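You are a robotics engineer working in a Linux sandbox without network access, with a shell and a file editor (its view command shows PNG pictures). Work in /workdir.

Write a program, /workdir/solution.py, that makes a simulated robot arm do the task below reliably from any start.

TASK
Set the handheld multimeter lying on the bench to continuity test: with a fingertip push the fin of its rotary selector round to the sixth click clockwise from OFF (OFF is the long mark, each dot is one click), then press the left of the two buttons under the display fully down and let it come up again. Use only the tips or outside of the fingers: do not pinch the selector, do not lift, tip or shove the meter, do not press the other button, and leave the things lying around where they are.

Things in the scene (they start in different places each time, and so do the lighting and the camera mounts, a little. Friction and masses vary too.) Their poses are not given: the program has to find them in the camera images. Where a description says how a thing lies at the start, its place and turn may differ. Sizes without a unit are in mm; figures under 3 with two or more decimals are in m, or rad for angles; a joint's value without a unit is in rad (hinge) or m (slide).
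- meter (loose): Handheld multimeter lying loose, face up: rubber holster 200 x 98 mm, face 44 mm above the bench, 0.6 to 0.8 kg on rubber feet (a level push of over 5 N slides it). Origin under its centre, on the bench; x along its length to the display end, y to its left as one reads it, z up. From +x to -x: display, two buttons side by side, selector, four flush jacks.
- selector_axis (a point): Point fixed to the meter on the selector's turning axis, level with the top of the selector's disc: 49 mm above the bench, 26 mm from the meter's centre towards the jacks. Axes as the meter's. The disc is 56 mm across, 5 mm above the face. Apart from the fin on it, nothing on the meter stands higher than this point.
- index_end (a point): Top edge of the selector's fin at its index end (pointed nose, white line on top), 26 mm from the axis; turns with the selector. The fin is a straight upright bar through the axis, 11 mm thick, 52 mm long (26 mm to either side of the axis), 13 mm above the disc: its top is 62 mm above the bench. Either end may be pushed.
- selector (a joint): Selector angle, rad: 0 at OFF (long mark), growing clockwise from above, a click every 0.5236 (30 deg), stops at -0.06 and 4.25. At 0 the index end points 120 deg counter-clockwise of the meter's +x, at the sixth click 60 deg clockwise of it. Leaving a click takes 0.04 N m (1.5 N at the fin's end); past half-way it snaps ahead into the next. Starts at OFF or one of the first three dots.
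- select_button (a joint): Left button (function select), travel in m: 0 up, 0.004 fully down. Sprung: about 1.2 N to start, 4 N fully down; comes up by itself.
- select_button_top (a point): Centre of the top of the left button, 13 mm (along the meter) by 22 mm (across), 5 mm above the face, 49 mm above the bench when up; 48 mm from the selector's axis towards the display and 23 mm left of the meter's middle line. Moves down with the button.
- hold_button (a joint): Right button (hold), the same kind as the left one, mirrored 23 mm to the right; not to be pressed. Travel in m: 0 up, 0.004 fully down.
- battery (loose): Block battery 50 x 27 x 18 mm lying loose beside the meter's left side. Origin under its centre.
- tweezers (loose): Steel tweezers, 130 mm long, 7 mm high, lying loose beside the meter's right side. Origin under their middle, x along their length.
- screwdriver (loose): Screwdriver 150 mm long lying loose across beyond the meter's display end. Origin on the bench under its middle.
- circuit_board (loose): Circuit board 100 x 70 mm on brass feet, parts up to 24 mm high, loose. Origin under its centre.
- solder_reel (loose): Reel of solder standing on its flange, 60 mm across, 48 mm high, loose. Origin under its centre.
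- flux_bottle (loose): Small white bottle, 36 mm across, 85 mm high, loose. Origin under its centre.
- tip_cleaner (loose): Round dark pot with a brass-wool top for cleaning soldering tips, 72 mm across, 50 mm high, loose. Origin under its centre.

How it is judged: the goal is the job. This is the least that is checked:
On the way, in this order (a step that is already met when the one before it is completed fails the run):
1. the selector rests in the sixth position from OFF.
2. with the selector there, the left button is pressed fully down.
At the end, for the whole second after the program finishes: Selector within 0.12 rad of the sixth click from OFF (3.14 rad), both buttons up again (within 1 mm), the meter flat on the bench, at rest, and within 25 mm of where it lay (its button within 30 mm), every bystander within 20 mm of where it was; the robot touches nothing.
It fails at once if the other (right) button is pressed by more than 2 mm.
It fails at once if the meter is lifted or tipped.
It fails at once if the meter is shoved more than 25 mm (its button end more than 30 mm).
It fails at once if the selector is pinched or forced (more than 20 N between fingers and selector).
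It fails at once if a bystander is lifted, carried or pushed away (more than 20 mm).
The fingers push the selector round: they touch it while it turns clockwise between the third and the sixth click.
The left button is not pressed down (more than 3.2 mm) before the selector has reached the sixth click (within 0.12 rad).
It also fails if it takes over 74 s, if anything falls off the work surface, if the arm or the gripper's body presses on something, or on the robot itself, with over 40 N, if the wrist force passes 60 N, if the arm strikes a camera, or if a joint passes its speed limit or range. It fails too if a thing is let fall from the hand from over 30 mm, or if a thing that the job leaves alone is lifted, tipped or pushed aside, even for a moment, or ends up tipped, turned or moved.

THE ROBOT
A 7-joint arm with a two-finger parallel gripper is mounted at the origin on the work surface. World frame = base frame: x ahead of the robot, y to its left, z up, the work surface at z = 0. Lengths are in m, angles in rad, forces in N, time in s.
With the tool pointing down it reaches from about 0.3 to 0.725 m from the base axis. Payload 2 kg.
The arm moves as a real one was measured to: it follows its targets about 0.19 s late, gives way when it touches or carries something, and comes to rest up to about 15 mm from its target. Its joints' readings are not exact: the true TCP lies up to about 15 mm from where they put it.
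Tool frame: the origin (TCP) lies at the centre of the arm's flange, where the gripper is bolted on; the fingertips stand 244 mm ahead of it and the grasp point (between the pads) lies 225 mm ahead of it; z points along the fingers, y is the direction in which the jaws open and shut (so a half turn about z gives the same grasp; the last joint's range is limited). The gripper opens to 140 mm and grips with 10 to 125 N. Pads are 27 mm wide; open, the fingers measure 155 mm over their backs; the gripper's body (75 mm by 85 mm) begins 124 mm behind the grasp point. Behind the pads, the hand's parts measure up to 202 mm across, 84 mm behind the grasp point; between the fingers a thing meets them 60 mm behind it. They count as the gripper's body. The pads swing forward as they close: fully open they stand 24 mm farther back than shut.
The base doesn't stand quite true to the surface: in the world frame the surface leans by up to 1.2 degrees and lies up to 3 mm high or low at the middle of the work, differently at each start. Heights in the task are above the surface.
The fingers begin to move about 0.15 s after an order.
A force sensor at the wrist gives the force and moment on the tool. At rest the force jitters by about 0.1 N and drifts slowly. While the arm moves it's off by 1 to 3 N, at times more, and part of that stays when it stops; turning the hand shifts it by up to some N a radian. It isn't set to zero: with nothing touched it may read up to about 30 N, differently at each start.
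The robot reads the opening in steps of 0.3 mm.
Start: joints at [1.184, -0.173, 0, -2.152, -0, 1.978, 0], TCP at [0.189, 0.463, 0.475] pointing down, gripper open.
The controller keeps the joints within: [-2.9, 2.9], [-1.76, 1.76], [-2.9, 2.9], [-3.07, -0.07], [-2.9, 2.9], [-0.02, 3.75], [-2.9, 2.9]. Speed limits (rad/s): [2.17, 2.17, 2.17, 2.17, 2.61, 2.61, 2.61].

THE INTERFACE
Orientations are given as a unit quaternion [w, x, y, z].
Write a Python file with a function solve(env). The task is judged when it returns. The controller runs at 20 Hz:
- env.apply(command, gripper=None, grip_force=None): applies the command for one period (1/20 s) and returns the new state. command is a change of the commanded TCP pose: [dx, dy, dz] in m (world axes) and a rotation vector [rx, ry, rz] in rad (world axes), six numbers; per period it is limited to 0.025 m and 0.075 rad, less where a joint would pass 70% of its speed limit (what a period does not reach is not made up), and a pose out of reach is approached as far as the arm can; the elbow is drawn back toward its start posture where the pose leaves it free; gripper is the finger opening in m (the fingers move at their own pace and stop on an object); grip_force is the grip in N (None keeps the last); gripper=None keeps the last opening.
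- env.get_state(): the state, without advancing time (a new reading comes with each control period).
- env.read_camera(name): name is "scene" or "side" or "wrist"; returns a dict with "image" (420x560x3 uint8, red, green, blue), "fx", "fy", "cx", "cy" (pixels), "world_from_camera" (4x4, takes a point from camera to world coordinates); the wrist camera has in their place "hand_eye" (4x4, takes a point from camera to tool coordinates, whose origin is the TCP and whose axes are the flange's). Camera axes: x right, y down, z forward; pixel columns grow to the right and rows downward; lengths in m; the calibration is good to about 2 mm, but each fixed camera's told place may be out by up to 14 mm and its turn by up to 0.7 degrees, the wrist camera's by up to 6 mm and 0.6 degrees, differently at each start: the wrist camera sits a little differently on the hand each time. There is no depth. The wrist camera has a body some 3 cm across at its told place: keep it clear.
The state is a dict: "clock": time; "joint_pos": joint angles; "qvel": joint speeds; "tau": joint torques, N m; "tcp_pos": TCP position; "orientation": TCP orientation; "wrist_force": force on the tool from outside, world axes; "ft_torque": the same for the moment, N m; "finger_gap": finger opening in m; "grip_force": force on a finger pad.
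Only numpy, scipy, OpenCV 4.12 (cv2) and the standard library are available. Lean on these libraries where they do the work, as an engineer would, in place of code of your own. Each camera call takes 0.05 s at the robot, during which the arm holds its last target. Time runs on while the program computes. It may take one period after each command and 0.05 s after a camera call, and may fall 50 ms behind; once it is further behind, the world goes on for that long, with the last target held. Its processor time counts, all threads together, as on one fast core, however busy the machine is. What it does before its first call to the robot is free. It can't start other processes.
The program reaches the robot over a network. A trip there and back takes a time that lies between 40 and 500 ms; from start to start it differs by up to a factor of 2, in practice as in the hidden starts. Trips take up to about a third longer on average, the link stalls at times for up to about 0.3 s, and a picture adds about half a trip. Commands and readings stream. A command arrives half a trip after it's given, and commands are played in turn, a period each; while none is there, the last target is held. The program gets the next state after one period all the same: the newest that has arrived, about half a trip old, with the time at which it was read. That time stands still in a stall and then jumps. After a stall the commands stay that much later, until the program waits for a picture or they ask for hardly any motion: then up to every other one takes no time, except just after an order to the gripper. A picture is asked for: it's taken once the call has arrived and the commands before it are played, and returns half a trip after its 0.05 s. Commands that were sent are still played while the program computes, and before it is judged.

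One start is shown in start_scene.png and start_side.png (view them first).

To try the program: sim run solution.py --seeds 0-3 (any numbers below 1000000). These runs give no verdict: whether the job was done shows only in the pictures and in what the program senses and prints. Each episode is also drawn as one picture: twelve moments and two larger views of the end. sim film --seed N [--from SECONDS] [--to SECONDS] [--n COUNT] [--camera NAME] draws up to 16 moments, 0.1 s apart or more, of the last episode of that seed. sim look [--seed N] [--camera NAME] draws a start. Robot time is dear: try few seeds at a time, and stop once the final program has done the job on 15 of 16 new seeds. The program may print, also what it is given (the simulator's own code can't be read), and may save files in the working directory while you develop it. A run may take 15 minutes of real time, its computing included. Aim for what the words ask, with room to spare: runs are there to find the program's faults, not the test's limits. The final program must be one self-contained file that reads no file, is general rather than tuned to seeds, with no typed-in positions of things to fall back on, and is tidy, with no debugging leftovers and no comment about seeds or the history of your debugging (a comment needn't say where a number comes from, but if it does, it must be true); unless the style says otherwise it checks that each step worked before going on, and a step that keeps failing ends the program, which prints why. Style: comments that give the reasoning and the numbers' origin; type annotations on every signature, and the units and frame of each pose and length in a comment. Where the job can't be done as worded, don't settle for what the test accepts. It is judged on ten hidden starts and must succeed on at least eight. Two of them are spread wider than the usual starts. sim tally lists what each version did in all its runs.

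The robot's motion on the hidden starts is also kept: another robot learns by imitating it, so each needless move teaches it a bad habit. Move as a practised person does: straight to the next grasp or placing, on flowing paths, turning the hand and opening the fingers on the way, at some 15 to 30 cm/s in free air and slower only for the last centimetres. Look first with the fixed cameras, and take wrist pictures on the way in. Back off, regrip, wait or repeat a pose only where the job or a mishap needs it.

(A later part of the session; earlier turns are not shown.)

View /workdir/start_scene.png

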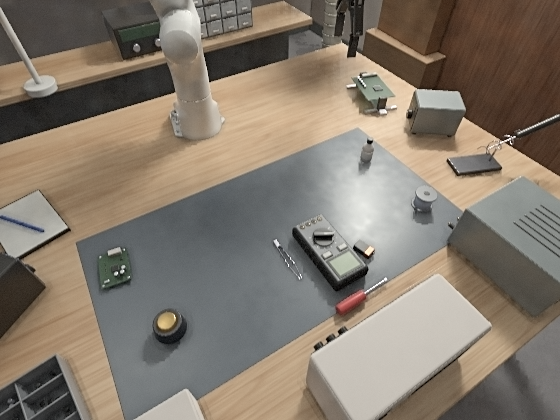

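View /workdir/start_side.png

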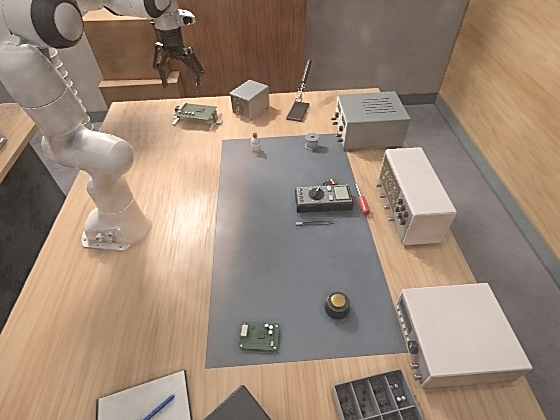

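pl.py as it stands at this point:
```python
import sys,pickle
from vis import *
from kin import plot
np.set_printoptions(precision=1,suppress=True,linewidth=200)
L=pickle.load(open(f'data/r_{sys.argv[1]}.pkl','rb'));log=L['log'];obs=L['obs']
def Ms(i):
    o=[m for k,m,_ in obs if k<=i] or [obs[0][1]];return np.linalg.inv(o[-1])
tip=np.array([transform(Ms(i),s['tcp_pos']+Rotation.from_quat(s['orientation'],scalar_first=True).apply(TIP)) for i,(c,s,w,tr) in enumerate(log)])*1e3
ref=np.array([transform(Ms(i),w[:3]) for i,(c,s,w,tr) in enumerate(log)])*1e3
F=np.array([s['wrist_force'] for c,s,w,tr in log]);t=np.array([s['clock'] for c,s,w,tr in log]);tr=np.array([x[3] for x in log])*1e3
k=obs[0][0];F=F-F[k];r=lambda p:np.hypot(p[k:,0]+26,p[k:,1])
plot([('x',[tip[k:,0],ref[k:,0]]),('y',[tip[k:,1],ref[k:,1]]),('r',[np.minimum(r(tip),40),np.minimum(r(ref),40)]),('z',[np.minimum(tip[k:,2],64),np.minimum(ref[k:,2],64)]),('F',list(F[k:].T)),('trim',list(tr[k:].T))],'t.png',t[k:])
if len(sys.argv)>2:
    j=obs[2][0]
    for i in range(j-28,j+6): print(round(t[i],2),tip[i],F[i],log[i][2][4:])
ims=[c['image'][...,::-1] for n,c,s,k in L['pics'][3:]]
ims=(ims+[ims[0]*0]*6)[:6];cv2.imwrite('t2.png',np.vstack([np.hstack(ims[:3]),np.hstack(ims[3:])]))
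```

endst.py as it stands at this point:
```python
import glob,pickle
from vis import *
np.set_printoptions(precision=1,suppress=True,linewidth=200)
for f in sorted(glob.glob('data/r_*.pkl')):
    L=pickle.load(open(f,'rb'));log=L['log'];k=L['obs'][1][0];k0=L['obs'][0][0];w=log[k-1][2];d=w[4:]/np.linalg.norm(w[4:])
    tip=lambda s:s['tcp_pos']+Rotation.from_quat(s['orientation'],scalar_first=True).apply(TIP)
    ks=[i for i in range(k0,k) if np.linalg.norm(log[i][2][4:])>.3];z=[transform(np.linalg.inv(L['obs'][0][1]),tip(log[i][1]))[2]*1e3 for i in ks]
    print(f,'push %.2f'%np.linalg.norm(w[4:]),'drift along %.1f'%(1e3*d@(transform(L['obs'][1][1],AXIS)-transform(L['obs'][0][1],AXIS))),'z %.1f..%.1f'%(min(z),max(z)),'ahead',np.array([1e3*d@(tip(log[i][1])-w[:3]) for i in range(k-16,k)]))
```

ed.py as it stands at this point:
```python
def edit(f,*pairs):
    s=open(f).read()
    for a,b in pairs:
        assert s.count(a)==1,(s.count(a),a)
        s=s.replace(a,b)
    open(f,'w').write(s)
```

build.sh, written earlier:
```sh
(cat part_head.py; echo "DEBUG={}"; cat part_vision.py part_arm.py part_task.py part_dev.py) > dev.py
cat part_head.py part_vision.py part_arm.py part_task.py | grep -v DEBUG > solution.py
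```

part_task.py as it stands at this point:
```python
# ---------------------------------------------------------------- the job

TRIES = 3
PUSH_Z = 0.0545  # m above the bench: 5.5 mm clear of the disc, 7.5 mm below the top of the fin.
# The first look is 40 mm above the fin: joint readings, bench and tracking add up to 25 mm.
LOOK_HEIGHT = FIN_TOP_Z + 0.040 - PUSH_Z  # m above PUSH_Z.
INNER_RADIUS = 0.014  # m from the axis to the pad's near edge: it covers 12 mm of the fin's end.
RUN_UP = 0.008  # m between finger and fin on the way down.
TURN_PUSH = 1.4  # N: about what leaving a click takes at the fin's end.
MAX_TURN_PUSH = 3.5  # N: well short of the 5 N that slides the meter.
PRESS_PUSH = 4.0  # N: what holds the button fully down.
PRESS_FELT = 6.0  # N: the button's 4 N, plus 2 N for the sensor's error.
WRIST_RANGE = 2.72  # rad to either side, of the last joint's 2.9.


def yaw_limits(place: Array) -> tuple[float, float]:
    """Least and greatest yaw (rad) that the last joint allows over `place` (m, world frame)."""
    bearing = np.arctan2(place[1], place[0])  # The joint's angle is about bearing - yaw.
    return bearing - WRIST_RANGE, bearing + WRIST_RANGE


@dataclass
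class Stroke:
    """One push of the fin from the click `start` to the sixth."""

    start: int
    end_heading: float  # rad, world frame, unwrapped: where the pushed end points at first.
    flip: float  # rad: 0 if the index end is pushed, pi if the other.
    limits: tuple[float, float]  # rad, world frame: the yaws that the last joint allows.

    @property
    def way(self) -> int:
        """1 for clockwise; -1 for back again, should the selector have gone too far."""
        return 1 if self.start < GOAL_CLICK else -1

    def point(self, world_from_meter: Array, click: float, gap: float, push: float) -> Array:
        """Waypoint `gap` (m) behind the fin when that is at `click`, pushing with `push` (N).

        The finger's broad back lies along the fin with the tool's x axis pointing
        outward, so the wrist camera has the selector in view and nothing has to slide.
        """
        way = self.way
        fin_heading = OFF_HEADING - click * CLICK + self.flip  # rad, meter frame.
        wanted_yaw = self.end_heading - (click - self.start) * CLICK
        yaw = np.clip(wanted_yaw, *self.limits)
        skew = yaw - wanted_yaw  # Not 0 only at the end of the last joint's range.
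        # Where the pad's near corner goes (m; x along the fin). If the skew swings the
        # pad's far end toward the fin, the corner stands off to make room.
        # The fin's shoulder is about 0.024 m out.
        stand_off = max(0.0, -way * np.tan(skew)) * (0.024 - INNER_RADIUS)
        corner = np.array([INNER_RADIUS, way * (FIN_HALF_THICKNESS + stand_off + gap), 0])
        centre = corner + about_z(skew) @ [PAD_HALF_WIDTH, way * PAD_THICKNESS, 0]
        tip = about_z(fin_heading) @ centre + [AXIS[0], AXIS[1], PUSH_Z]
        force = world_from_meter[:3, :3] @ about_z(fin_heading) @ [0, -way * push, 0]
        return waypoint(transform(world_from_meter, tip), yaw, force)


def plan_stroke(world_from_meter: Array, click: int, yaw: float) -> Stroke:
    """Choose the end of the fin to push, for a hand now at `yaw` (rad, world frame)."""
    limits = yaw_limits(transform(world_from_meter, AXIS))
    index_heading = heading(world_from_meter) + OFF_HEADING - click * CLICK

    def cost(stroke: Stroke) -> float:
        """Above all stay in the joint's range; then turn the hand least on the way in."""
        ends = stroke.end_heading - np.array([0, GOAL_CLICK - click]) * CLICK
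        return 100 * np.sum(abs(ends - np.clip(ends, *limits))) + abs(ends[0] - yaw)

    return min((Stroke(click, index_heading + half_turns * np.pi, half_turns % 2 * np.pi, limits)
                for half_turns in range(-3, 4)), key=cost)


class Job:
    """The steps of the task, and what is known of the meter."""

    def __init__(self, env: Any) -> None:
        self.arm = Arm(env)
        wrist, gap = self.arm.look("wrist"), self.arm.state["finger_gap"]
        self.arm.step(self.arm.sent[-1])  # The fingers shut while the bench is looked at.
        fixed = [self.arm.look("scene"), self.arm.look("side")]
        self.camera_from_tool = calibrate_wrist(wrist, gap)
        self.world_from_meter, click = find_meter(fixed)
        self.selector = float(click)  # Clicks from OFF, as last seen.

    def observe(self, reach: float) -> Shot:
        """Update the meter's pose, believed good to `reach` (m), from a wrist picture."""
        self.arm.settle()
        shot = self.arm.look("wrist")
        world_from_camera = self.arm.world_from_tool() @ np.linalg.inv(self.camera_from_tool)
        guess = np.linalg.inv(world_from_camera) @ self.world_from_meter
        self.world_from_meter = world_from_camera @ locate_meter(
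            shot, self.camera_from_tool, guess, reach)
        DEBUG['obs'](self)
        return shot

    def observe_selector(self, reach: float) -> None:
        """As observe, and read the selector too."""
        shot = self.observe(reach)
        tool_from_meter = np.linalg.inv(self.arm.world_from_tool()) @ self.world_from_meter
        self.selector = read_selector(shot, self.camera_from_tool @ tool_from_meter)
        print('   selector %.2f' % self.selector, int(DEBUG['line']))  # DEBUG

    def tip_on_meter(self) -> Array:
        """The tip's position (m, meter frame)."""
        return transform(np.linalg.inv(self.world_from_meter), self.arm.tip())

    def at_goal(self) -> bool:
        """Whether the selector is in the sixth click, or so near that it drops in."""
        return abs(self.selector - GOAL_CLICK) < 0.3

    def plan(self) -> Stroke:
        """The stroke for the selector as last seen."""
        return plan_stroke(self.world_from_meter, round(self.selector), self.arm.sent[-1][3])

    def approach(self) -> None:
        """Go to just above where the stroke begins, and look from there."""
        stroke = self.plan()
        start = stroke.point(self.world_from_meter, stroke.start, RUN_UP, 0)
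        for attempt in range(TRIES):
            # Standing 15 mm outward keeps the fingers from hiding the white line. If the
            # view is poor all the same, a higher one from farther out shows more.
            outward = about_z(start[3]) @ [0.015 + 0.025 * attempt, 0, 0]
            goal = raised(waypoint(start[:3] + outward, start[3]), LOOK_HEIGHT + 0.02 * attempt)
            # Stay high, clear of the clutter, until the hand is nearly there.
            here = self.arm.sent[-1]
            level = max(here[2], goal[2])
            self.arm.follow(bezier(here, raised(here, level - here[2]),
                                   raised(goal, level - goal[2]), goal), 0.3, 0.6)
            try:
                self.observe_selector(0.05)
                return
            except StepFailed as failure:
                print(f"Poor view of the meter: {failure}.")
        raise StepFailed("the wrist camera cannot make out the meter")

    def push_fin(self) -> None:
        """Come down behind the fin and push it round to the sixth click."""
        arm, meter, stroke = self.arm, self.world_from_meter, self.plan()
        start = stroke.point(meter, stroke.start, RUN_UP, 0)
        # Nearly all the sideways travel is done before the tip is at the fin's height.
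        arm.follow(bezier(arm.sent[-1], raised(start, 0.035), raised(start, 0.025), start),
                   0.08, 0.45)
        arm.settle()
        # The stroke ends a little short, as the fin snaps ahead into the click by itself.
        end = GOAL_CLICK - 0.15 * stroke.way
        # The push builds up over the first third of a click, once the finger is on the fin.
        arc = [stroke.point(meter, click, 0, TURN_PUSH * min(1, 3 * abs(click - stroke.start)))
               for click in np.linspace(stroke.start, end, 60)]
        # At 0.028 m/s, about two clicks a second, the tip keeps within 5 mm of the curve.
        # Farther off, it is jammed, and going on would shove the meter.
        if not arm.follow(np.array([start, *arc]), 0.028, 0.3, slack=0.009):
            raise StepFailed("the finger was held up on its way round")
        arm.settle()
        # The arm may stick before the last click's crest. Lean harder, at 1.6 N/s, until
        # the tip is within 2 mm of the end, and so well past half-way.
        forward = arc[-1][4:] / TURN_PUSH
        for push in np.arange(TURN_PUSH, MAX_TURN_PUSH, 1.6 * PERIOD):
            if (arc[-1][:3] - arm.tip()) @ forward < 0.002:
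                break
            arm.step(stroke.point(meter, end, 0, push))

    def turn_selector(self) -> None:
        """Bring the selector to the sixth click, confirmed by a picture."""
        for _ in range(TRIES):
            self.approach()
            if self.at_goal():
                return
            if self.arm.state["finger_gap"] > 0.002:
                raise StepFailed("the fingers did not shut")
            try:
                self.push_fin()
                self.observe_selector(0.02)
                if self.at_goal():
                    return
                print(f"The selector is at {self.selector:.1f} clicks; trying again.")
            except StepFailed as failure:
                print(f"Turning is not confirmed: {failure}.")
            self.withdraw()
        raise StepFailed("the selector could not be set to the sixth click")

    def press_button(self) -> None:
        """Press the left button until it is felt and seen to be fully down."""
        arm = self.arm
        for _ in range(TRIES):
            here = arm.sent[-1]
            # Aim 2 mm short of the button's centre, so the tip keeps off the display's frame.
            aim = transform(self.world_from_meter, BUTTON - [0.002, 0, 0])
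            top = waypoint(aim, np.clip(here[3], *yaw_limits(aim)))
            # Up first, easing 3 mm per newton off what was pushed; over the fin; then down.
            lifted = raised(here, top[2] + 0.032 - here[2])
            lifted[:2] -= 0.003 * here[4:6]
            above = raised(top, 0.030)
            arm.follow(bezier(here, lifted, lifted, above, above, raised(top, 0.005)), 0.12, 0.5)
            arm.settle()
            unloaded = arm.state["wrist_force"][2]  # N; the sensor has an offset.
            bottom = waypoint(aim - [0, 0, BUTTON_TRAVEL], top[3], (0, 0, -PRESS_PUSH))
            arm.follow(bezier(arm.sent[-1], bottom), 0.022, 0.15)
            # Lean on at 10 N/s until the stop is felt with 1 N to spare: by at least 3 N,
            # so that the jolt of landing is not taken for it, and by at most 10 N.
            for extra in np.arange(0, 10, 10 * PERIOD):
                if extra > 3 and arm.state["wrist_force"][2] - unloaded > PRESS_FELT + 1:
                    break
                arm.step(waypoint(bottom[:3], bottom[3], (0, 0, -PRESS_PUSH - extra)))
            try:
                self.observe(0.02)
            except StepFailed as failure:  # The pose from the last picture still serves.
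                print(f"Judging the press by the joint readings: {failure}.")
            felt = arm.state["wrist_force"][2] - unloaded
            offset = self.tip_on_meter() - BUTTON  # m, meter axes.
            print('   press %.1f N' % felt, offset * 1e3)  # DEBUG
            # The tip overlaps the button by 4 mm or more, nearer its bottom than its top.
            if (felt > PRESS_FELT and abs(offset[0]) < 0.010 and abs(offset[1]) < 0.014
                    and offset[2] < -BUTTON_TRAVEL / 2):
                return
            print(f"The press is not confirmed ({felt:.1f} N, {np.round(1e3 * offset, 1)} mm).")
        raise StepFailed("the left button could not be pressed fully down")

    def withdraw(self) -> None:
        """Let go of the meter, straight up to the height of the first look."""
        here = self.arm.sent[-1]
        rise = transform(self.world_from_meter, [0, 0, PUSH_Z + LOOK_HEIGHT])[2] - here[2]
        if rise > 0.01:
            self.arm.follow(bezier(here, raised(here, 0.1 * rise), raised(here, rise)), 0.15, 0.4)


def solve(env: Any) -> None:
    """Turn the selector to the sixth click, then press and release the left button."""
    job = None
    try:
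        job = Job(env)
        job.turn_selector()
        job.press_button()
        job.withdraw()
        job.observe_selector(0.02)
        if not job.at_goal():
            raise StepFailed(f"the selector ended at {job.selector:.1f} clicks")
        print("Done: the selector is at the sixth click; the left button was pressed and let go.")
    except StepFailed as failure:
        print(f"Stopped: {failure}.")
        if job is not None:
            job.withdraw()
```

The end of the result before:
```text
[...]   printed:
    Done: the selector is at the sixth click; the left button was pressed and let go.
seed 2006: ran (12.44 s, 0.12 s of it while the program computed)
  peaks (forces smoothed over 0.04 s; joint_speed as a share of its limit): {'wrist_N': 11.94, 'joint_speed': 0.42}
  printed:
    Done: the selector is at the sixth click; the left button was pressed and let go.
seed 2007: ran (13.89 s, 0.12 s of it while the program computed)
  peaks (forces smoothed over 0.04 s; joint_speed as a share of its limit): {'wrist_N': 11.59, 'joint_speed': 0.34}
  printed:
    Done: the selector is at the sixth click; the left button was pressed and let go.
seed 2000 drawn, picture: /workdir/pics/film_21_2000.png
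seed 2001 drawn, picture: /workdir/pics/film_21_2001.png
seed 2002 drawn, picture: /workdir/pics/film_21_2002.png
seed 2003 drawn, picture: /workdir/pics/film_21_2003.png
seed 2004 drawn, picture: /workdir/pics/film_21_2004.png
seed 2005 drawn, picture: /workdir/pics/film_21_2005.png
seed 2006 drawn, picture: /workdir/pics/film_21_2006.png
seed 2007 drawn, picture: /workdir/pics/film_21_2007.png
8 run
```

```bash
cd /workdir; sim run dev.py --seeds 2000 | tee o.txt; id=$(grep -o 'r_[0-9a-f]*' o.txt | cut -c3-); python pl.py $id; python endst.py | grep $id
```

View /workdir/t.png

View /workdir/t2.png

```text
seed 2000: ran (14.87 s, 0.13 s of it while the program computed)
  peaks (forces smoothed over 0.04 s; joint_speed as a share of its limit): {'wrist_N': 9.12, 'joint_speed': 0.43}
  printed:
    coarse [0.68, 0.64] [ -9.3   2.2 -17.9 216. ] cal [ 5.7  0.1  1.  -4. ] trip 0.04
    t=3.6 axis [435.7  -5.5  54.6] yaw -59.8 tip [-62.5 -39.8  93.9] match 0.63 n=15 e=0.35 q7 -2.32
       selector 3.01 115
    t=7.6 axis [433.2  -5.6  54.4] yaw -59.8 tip [-50.6  19.4  54.1] match 0.69 n=15 e=0.38 q7 -1.07
       selector 6.32 113
    The selector is at 6.3 clicks; trying again.
    t=9.8 axis [433.1  -7.1  53.7] yaw -59.9 tip [-29.   48.6 101.1] match 0.77 n=16 e=0.27 q7 -1.00
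       selector 6.01 145
    t=12.4 axis [431.7  -6.   53. ] yaw -59.7 tip [19.8 23.2 45.2] match 0.61 n=11 e=0.37 q7 -1.12
       press 9.3 N [-2.2  0.2 -3.8]
    t=13.6 axis [430.5  -7.9  51.3] yaw -59.9 tip [ 21.2  25.4 106.1] match 0.69 n=16 e=0.23 q7 -1.12
       selector 6.02 139
    Done: the selector is at the sixth click; the left button was pressed and let go.
    data/r_2ed96.pkl
seed 2000 drawn, picture: /workdir/pics/film_22_2000.png
1 run
data/r_2ed96.pkl push 1.40 drift along -2.3 z 54.0..56.1 ahead [-10.   -9.1  -8.   -6.5  -5.1  -3.8  -3.2  -2.6  -2.   -1.3  -0.5   0.2   0.7   1.1   1.2   1.3]
```

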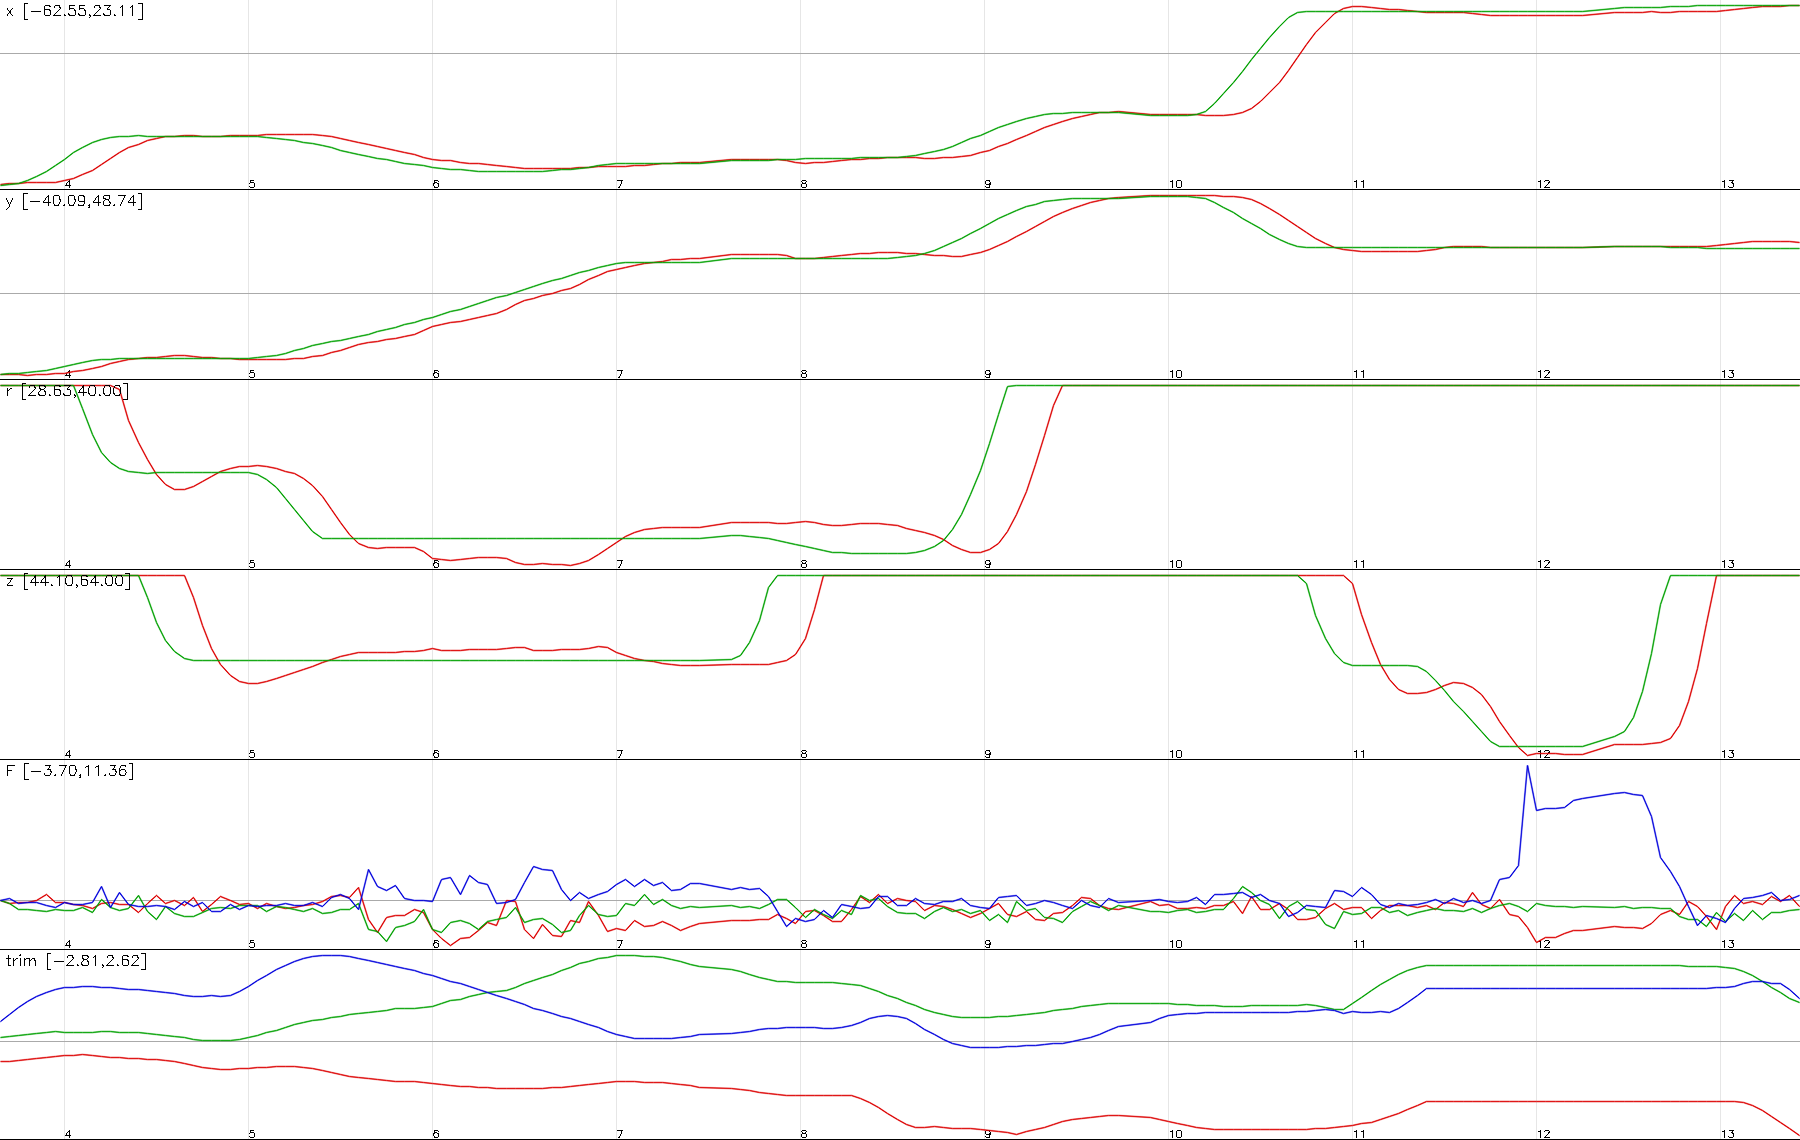

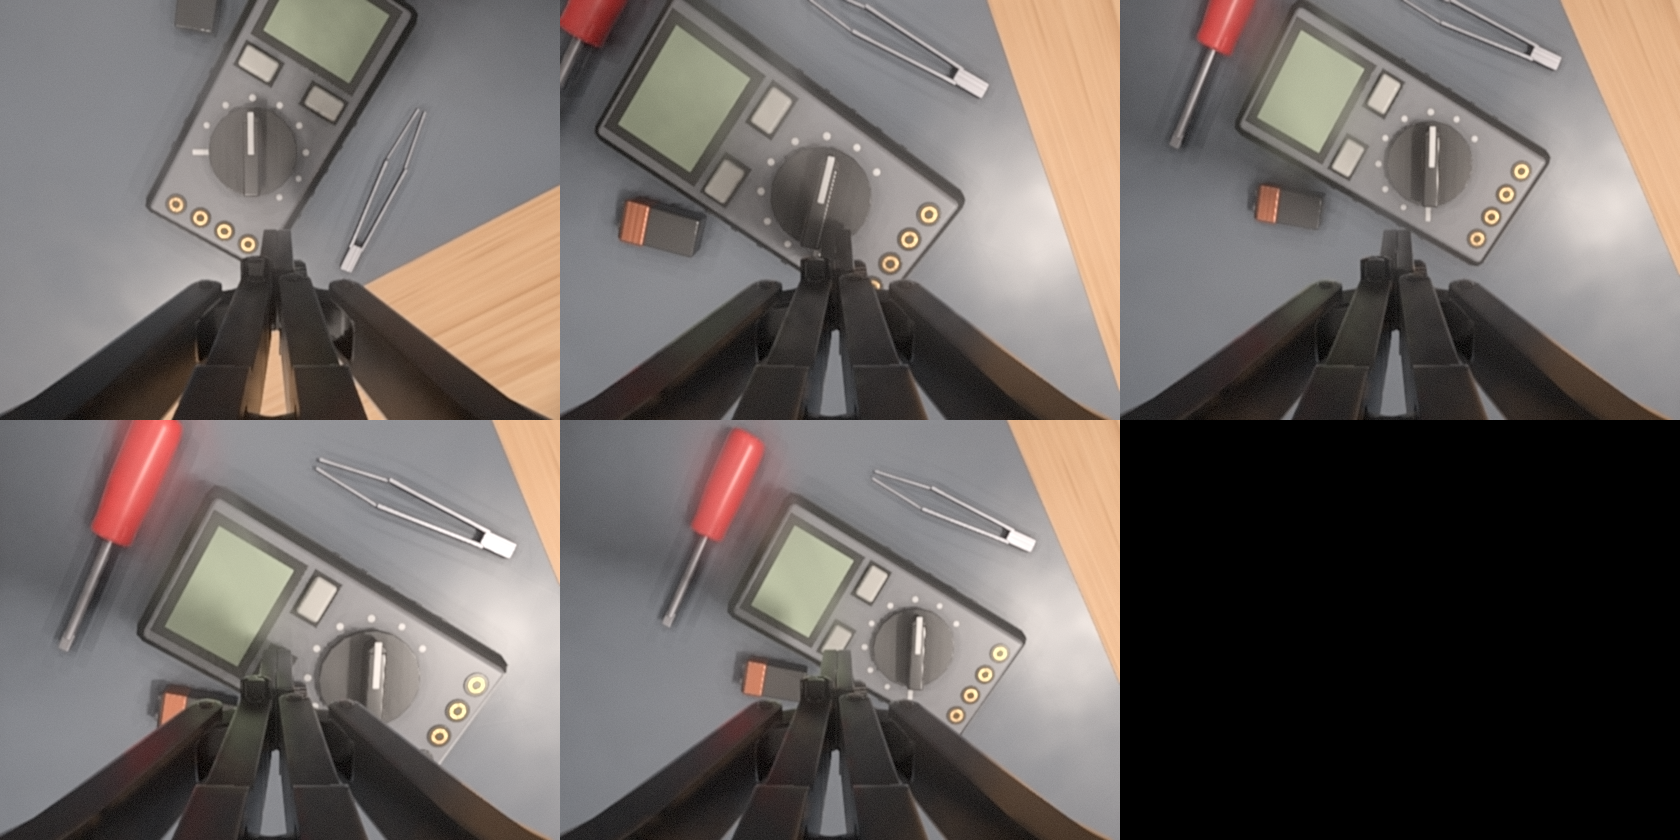

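```bash
cd /workdir; python - <<'E'
from ed import edit
s=open('part_task.py').read()
a=s.index("        # The push builds up over");b=s.index("        # At 0.028 m/s")
s=s[:a]+'''        # The push builds up once the finger is on the fin, and eases off after the last
        # crest, or it would lean the fin toward the click beyond.
        clicks = np.linspace(stroke.start, end, 60)
        done = abs(clicks - stroke.start)
        pushes = np.interp(done, [0, 0.3, done[-1] - 0.45, done[-1]],
                           [0, TURN_PUSH, TURN_PUSH, END_PUSH])
        arc = [stroke.point(meter, click, 0, push) for click, push in zip(clicks, pushes)]
'''+s[b:]
open('part_task.py','w').write(s)
edit('part_task.py',('MAX_TURN_PUSH = 3.5','END_PUSH = 0.4  # N: too little to leave a click.\nMAX_TURN_PUSH = 3.5'),
('at 1.6 N/s','at 2.5 N/s'),('forward = arc[-1][4:] / TURN_PUSH','forward = arc[-1][4:] / END_PUSH'),('np.arange(TURN_PUSH, MAX_TURN_PUSH, 1.6 * PERIOD)','np.arange(END_PUSH, MAX_TURN_PUSH, 2.5 * PERIOD)'),
('''            arm.step(stroke.point(meter, end, 0, push))
''','''            arm.step(stroke.point(meter, end, 0, push))
        arm.step(arc[-1])
'''),('GOAL_CLICK) < 0.3','GOAL_CLICK) < 0.35'))
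E
sh build.sh; OMP_NUM_THREADS=1 python toff.py 48 | grep -v '\[\] Done'; for s in 2000 4; do sim run dev.py --seeds $s; done; python endst.py | grep '2ed96\|6df2e'
```

```text
seed 2000: ran (12.95 s, 0.13 s of it while the program computed)
  peaks (forces smoothed over 0.04 s; joint_speed as a share of its limit): {'wrist_N': 8.73, 'joint_speed': 0.43}
  printed:
    coarse [0.68, 0.64] [ -9.3   2.2 -17.9 216. ] cal [ 5.7  0.1  1.  -4. ] trip 0.04
    t=3.6 axis [435.7  -5.5  54.6] yaw -59.8 tip [-62.5 -39.8  93.9] match 0.63 n=15 e=0.35 q7 -2.32
       selector 3.01 115
    t=7.6 axis [433.1  -5.6  54.5] yaw -59.8 tip [-52.5  18.2  53.2] match 0.69 n=14 e=0.38 q7 -1.07
       selector 6.06 112
    t=10.2 axis [431.8  -6.   52.9] yaw -59.7 tip [19.3 24.7 45.5] match 0.61 n=10 e=0.40 q7 -1.20
       press 9.2 N [-2.7  1.7 -3.5]
    t=11.6 axis [432.2  -7.6  52. ] yaw -59.8 tip [ 19.1  22.8 102.4] match 0.67 n=12 e=0.24 q7 -1.20
       selector 6.04 137
    Done: the selector is at the sixth click; the left button was pressed and let go.
    data/r_2ed96.pkl
seed 2000 drawn, picture: /workdir/pics/film_23_2000.png
1 run
seed 4: ran (14.22 s, 0.18 s of it while the program computed)
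  peaks (forces smoothed over 0.04 s; joint_speed as a share of its limit): {'wrist_N': 9.05, 'joint_speed': 0.37}
  printed:
    coarse [0.73, 0.71] [-47.  237.3 -43.4 -36.7] cal [-0.6  0.6 -1.1  1.7] trip 0.04
    t=4.2 axis [541.5 -33.9  54.2] yaw 73.2 tip [ -0.  -26.8  98.8] match 0.80 n=14 e=0.23 q7 0.20
       selector 1.00 162
    t=9.1 axis [543.7 -31.5  54.1] yaw 73.4 tip [-56.   19.1  55.5] match 0.72 n=15 e=0.26 q7 2.65
       selector 6.01 159
    t=11.8 axis [544.2 -31.3  54.5] yaw 73.5 tip [19.3 24.6 45.5] match 0.69 n=10 e=0.22 q7 2.71
       press 10.0 N [-2.7  1.6 -3.5]
    t=12.9 axis [543.2 -33.3  53. ] yaw 73.4 tip [ 21.3  21.3 107.9] match 0.73 n=12 e=0.17 q7 2.71
       selector 5.99 155
    Done: the selector is at the sixth click; the left button was pressed and let go.
    data/r_6df2e.pkl
seed 4 drawn, picture: /workdir/pics/film_24_4.png
1 run
data/r_2ed96.pkl push 0.40 drift along -2.3 z 53.1..56.1 ahead [-10.   -9.1  -8.   -6.5  -5.1  -3.9  -3.3  -2.9  -2.4  -1.9  -1.4  -1.1  -1.   -1.   -1.   -1. ]
data/r_6df2e.pkl push 0.40 drift along 1.7 z 53.5..55.8 ahead [-8.8 -8.3 -7.6 -6.7 -5.6 -4.4 -3.  -1.6 -0.3  0.7  1.4  1.8  1.9  1.8  1.5  1.3]
```

```bash
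cd /workdir; sim run solution.py --seeds 3000-3007 | grep -v drawn; sim run solution.py --seeds 3008-3015 | grep -v drawn; python - <<'E'
import cv2,glob,numpy as np
ims=[cv2.imread(glob.glob(f'pics/film_*_{s}.png')[0])[675:,:600] for s in range(3000,3016)]
ims=[cv2.resize(i,(480,360),interpolation=cv2.INTER_AREA) for i in ims]
cv2.imwrite('t.png',np.vstack([np.hstack(ims[i:i+4]) for i in range(0,16,4)]))
E
```

View /workdir/t.png

```text
seed 3000: ran (13.64 s, 0.14 s of it while the program computed)
  peaks (forces smoothed over 0.04 s; joint_speed as a share of its limit): {'wrist_N': 11.01, 'joint_speed': 0.52}
  printed:
    Done: the selector is at the sixth click; the left button was pressed and let go.
seed 3001: ran (14.17 s, 0.12 s of it while the program computed)
  peaks (forces smoothed over 0.04 s; joint_speed as a share of its limit): {'wrist_N': 9.07, 'joint_speed': 0.37}
  printed:
    Done: the selector is at the sixth click; the left button was pressed and let go.
seed 3002: ran (14.58 s, 0.13 s of it while the program computed)
  peaks (forces smoothed over 0.04 s; joint_speed as a share of its limit): {'wrist_N': 10.39, 'joint_speed': 0.41}
  printed:
    Done: the selector is at the sixth click; the left button was pressed and let go.
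seed 3003: ran (13.92 s, 0.13 s of it while the program computed)
  peaks (forces smoothed over 0.04 s; joint_speed as a share of its limit): {'wrist_N': 9.06, 'joint_speed': 0.42}
  printed:
    Done: the selector is at the sixth click; the left button was pressed and let go.
seed 3004: ran (14.66 s, 0.12 s of it while the program computed)
  peaks (forces smoothed over 0.04 s; joint_speed as a share of its limit): {'wrist_N': 8.77, 'joint_speed': 0.53}
  printed:
    Done: the selector is at the sixth click; the left button was pressed and let go.
seed 3005: ran (13.5 s, 0.12 s of it while the program computed)
  peaks (forces smoothed over 0.04 s; joint_speed as a share of its limit): {'wrist_N': 7.77, 'joint_speed': 0.36}
  printed:
    Done: the selector is at the sixth click; the left button was pressed and let go.
seed 3006: ran (12.87 s, 0.12 s of it while the program computed)
  peaks (forces smoothed over 0.04 s; joint_speed as a share of its limit): {'wrist_N': 10.67, 'joint_speed': 0.34}
  printed:
    Done: the selector is at the sixth click; the left button was pressed and let go.
seed 3007: ran (14.04 s, 0.12 s of it while the program computed)
  peaks (forces smoothed over 0.04 s; joint_speed as a share of its limit): {'wrist_N': 10.64, 'joint_speed': 0.5}
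  printed:
    Done: the selector is at the sixth click; the left button was pressed and let go.
8 run
seed 3008: ran (13.16 s, 0.13 s of it while the program computed)
  peaks (forces smoothed over 0.04 s; joint_speed as a share of its limit): {'wrist_N': 10.36, 'joint_speed': 0.47}
  printed:
    Done: the selector is at the sixth click; the left button was pressed and let go.
seed 3009: ran (12.85 s, 0.1 s of it while the program computed)
  peaks (forces smoothed over 0.04 s; joint_speed as a share of its limit): {'wrist_N': 9.51, 'joint_speed': 0.34}
  printed:
    Done: the selector is at the sixth click; the left button was pressed and let go.
seed 3010: ran (14.79 s, 0.14 s of it while the program computed)
  peaks (forces smoothed over 0.04 s; joint_speed as a share of its limit): {'wrist_N': 11.27, 'joint_speed': 0.35}
  printed:
    Done: the selector is at the sixth click; the left button was pressed and let go.
seed 3011: ran (13.27 s, 0.12 s of it while the program computed)
  peaks (forces smoothed over 0.04 s; joint_speed as a share of its limit): {'wrist_N': 10.99, 'joint_speed': 0.47}
  printed:
    Done: the selector is at the sixth click; the left button was pressed and let go.
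seed 3012: ran (12.82 s, 0.12 s of it while the program computed)
  peaks (forces smoothed over 0.04 s; joint_speed as a share of its limit): {'wrist_N': 9.22, 'joint_speed': 0.33}
  printed:
    Done: the selector is at the sixth click; the left button was pressed and let go.
seed 3013: ran (13.24 s, 0.12 s of it while the program computed)
  peaks (forces smoothed over 0.04 s; joint_speed as a share of its limit): {'wrist_N': 11.25, 'joint_speed': 0.35}
  printed:
    Done: the selector is at the sixth click; the left button was pressed and let go.
seed 3014: ran (15.6 s, 0.13 s of it while the program computed)
  peaks (forces smoothed over 0.04 s; joint_speed as a share of its limit): {'wrist_N': 7.77, 'joint_speed': 0.35}
  printed:
    Done: the selector is at the sixth click; the left button was pressed and let go.
seed 3015: ran (14.51 s, 0.13 s of it while the program computed)
  peaks (forces smoothed over 0.04 s; joint_speed as a share of its limit): {'wrist_N': 10.46, 'joint_speed': 0.36}
  printed:
    Done: the selector is at the sixth click; the left button was pressed and let go.
8 run
```

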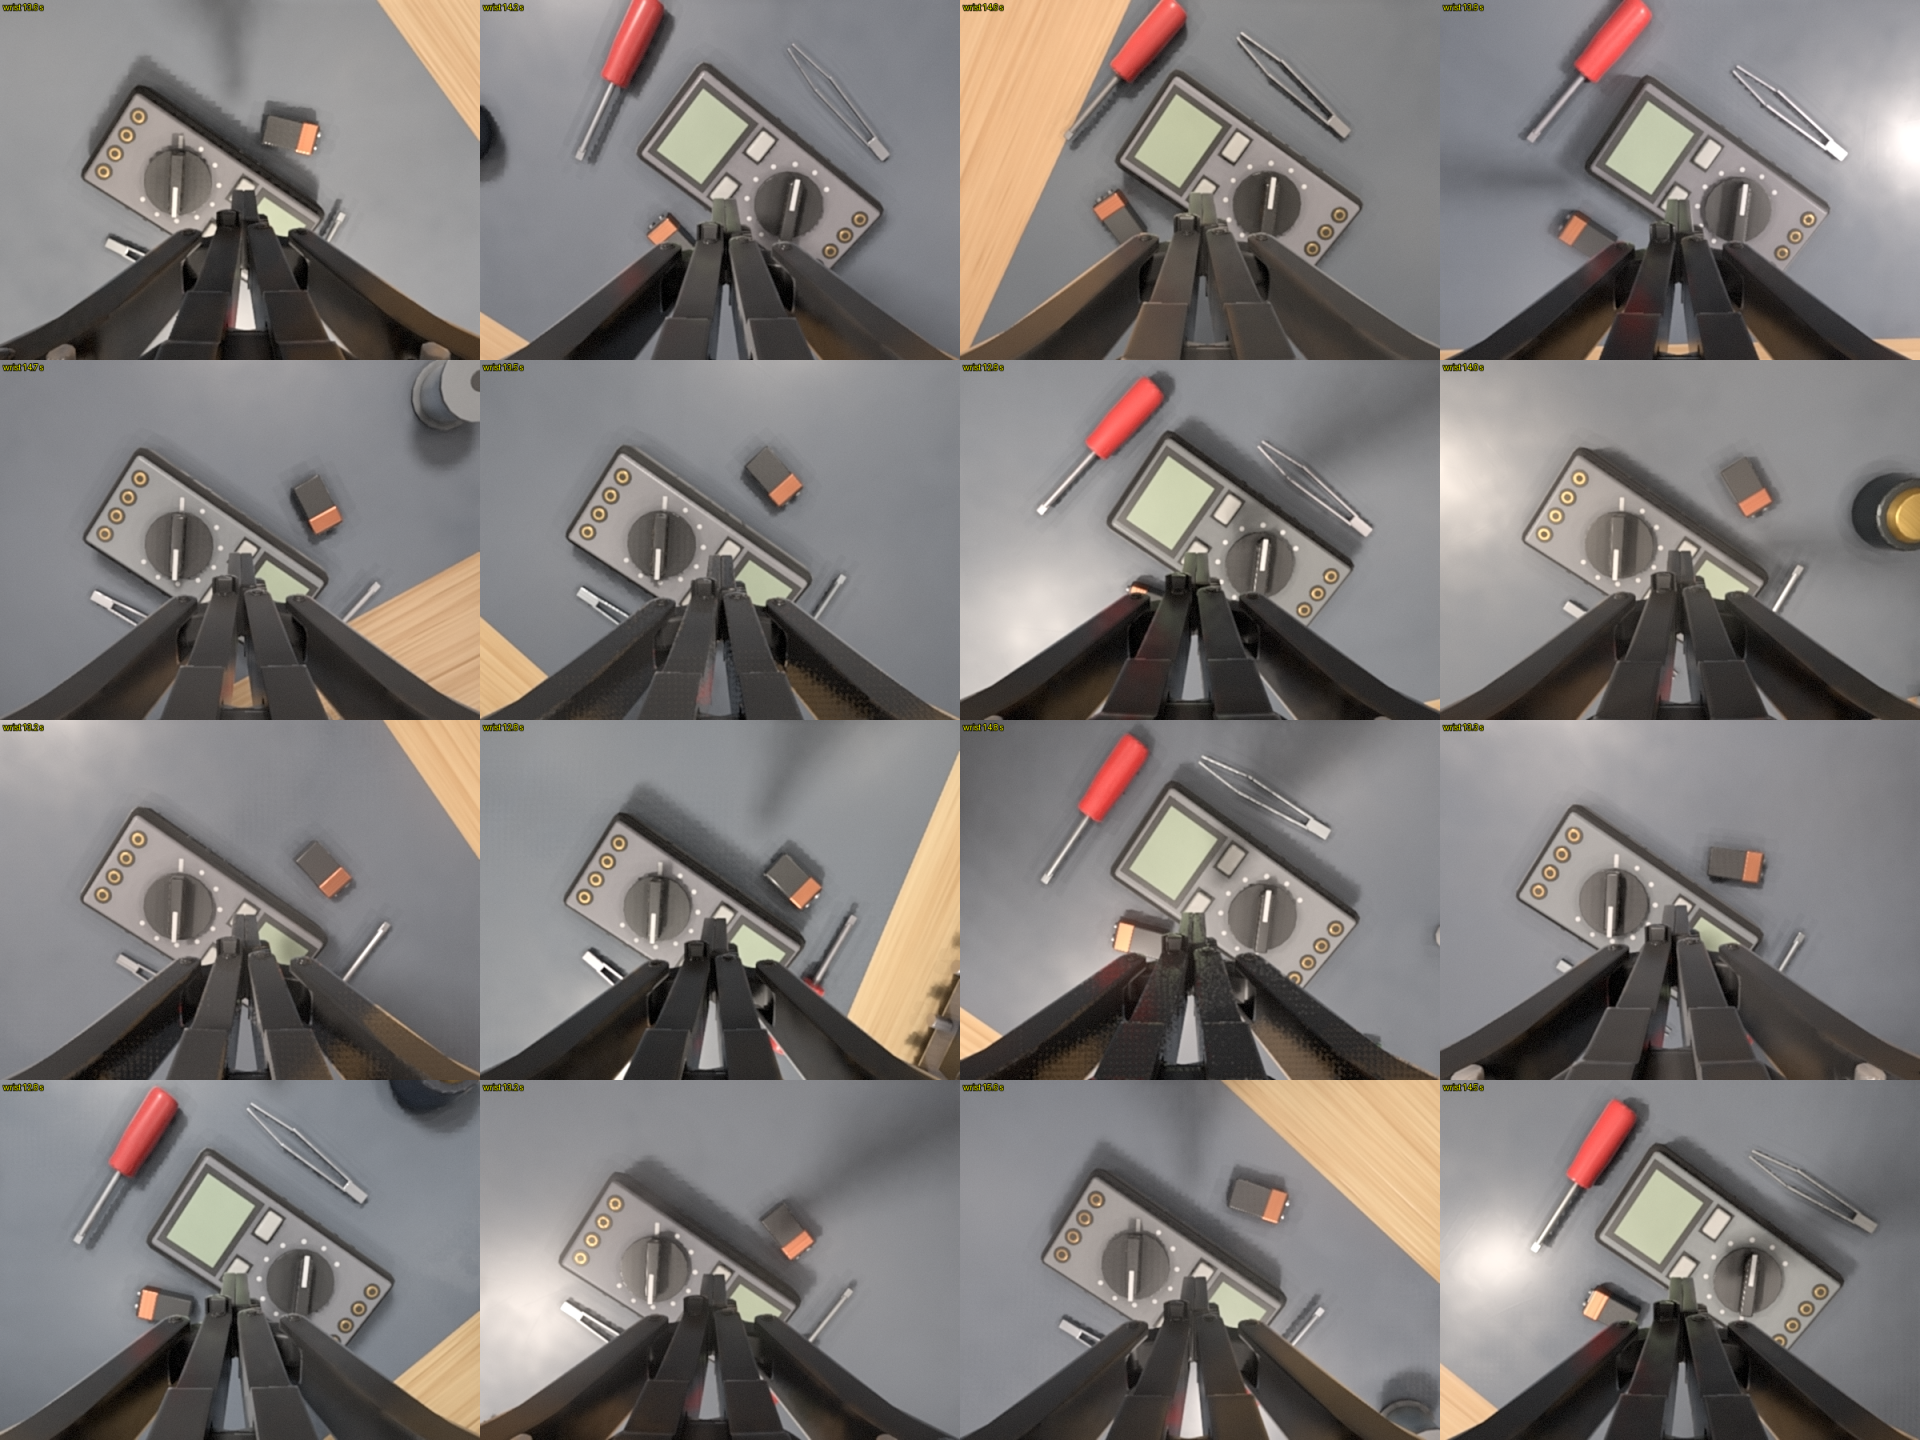

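```bash
cd /workdir; sim tally | tail -30; grep -n -i 'debug\|seed\|open(\|pickle' solution.py; python - <<'E'
import ast
t=ast.parse(open('solution.py').read())
print([f.name for f in ast.walk(t) if isinstance(f,ast.FunctionDef) and (f.returns is None or any(a.annotation is None and a.arg!='self' for a in f.args.args))])
E
sed -n '/def push_fin/,$p' solution.py
```

```text
version 1, probe0.py: 1 runs, on seeds 0; peak wrist force 0 N, highest fall 0 mm, largest shift of a thing to be left alone 0 mm
version 2, probe1.py: 1 runs, on seeds 0; peak wrist force 1 N, highest fall 0 mm, largest shift of a thing to be left alone 0 mm
version 3, dev.py: 1 runs, on seeds 0; peak wrist force 11 N, highest fall 0 mm, largest shift of a thing to be left alone 0 mm
version 4, dev.py: 4 runs, on seeds 1-4; peak wrist force 11 N, highest fall 0 mm, largest shift of a thing to be left alone 0 mm
version 5, dev.py: 5 runs, on seeds 108,111,116-117,132; peak wrist force 12 N, highest fall 0 mm, largest shift of a thing to be left alone 0 mm
version 6, dev_over.py: 1 runs, on seeds 6; peak wrist force 11 N, highest fall 0 mm, largest shift of a thing to be left alone 1 mm
version 7, solution.py: 8 runs, on seeds 2000-2007; peak wrist force 12 N, highest fall 0 mm, largest shift of a thing to be left alone 1 mm
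version 8, dev.py: 1 runs, on seeds 2000; peak wrist force 9 N, highest fall 0 mm, largest shift of a thing to be left alone 0 mm
version 9, dev.py: 2 runs, on seeds 4,2000; peak wrist force 9 N, highest fall 0 mm, largest shift of a thing to be left alone 0 mm
version 10, solution.py as it stands: 16 runs, on seeds 3000-3015; peak wrist force 11 N, highest fall 0 mm, largest shift of a thing to be left alone 1 mm
[]
    def push_fin(self) -> None:
        """Come down behind the fin and push it round to the sixth click."""
        arm, meter, stroke = self.arm, self.world_from_meter, self.plan()
        start = stroke.point(meter, stroke.start, RUN_UP, 0)
        # Nearly all the sideways travel is done before the tip is at the fin's height.
        arm.follow(bezier(arm.sent[-1], raised(start, 0.035), raised(start, 0.025), start),
                   0.08, 0.45)
        arm.settle()
        # The stroke ends a little short, as the fin snaps ahead into the click by itself.
        end = GOAL_CLICK - 0.15 * stroke.way
        # The push builds up once the finger is on the fin, and eases off after the last
        # crest, or it would lean the fin toward the click beyond.
        clicks = np.linspace(stroke.start, end, 60)
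        done = abs(clicks - stroke.start)
        pushes = np.interp(done, [0, 0.3, done[-1] - 0.45, done[-1]],
                           [0, TURN_PUSH, TURN_PUSH, END_PUSH])
        arc = [stroke.point(meter, click, 0, push) for click, push in zip(clicks, pushes)]
        # At 0.028 m/s, about two clicks a second, the tip keeps within 5 mm of the curve.
        # Farther off, it is jammed, and going on would shove the meter.
        if not arm.follow(np.array([start, *arc]), 0.028, 0.3, slack=0.009):
            raise StepFailed("the finger was held up on its way round")
        arm.settle()
        # The arm may stick before the last click's crest. Lean harder, at 2.5 N/s, until
        # the tip is within 2 mm of the end, and so well past half-way.
        forward = arc[-1][4:] / END_PUSH
        for push in np.arange(END_PUSH, MAX_TURN_PUSH, 2.5 * PERIOD):
            if (arc[-1][:3] - arm.tip()) @ forward < 0.002:
                break
            arm.step(stroke.point(meter, end, 0, push))
        arm.step(arc[-1])

    def turn_selector(self) -> None:
        """Bring the selector to the sixth click, confirmed by a picture."""
        for _ in range(TRIES):
            self.approach()
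            if self.at_goal():
                return
            if self.arm.state["finger_gap"] > 0.002:
                raise StepFailed("the fingers did not shut")
            try:
                self.push_fin()
                self.observe_selector(0.02)
                if self.at_goal():
                    return
                print(f"The selector is at {self.selector:.1f} clicks; trying again.")
            except StepFailed as failure:
                print(f"Turning is not confirmed: {failure}.")
            self.withdraw()
        raise StepFailed("the selector could not be set to the sixth click")

    def press_button(self) -> None:
        """Press the left button until it is felt and seen to be fully down."""
        arm = self.arm
        for _ in range(TRIES):
            here = arm.sent[-1]
            # Aim 2 mm short of the button's centre, so the tip keeps off the display's frame.
            aim = transform(self.world_from_meter, BUTTON - [0.002, 0, 0])
            top = waypoint(aim, np.clip(here[3], *yaw_limits(aim)))
            # Up first, easing 3 mm per newton off what was pushed; over the fin; then down.
            lifted = raised(here, top[2] + 0.032 - here[2])
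            lifted[:2] -= 0.003 * here[4:6]
            above = raised(top, 0.030)
            arm.follow(bezier(here, lifted, lifted, above, above, raised(top, 0.005)), 0.12, 0.5)
            arm.settle()
            unloaded = arm.state["wrist_force"][2]  # N; the sensor has an offset.
            bottom = waypoint(aim - [0, 0, BUTTON_TRAVEL], top[3], (0, 0, -PRESS_PUSH))
            arm.follow(bezier(arm.sent[-1], bottom), 0.022, 0.15)
            # Lean on at 10 N/s until the stop is felt with 1 N to spare: by at least 3 N,
            # so that the jolt of landing is not taken for it, and by at most 10 N.
            for extra in np.arange(0, 10, 10 * PERIOD):
                if extra > 3 and arm.state["wrist_force"][2] - unloaded > PRESS_FELT + 1:
                    break
                arm.step(waypoint(bottom[:3], bottom[3], (0, 0, -PRESS_PUSH - extra)))
            try:
                self.observe(0.02)
            except StepFailed as failure:  # The pose from the last picture still serves.
                print(f"Judging the press by the joint readings: {failure}.")
            felt = arm.state["wrist_force"][2] - unloaded
            offset = self.tip_on_meter() - BUTTON  # m, meter axes.
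            # The tip overlaps the button by 4 mm or more, nearer its bottom than its top.
            if (felt > PRESS_FELT and abs(offset[0]) < 0.010 and abs(offset[1]) < 0.014
                    and offset[2] < -BUTTON_TRAVEL / 2):
                return
            print(f"The press is not confirmed ({felt:.1f} N, {np.round(1e3 * offset, 1)} mm).")
        raise StepFailed("the left button could not be pressed fully down")

    def withdraw(self) -> None:
        """Let go of the meter, straight up to the height of the first look."""
        here = self.arm.sent[-1]
        rise = transform(self.world_from_meter, [0, 0, PUSH_Z + LOOK_HEIGHT])[2] - here[2]
        if rise > 0.01:
            self.arm.follow(bezier(here, raised(here, 0.1 * rise), raised(here, rise)), 0.15, 0.4)


def solve(env: Any) -> None:
    """Turn the selector to the sixth click, then press and release the left button."""
    job = None
    try:
        job = Job(env)
        job.turn_selector()
        job.press_button()
        job.withdraw()
        job.observe_selector(0.02)
        if not job.at_goal():
            raise StepFailed(f"the selector ended at {job.selector:.1f} clicks")
        print("Done: the selector is at the sixth click; the left button was pressed and let go.")
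    except StepFailed as failure:
        print(f"Stopped: {failure}.")
        if job is not None:
            job.withdraw()
```

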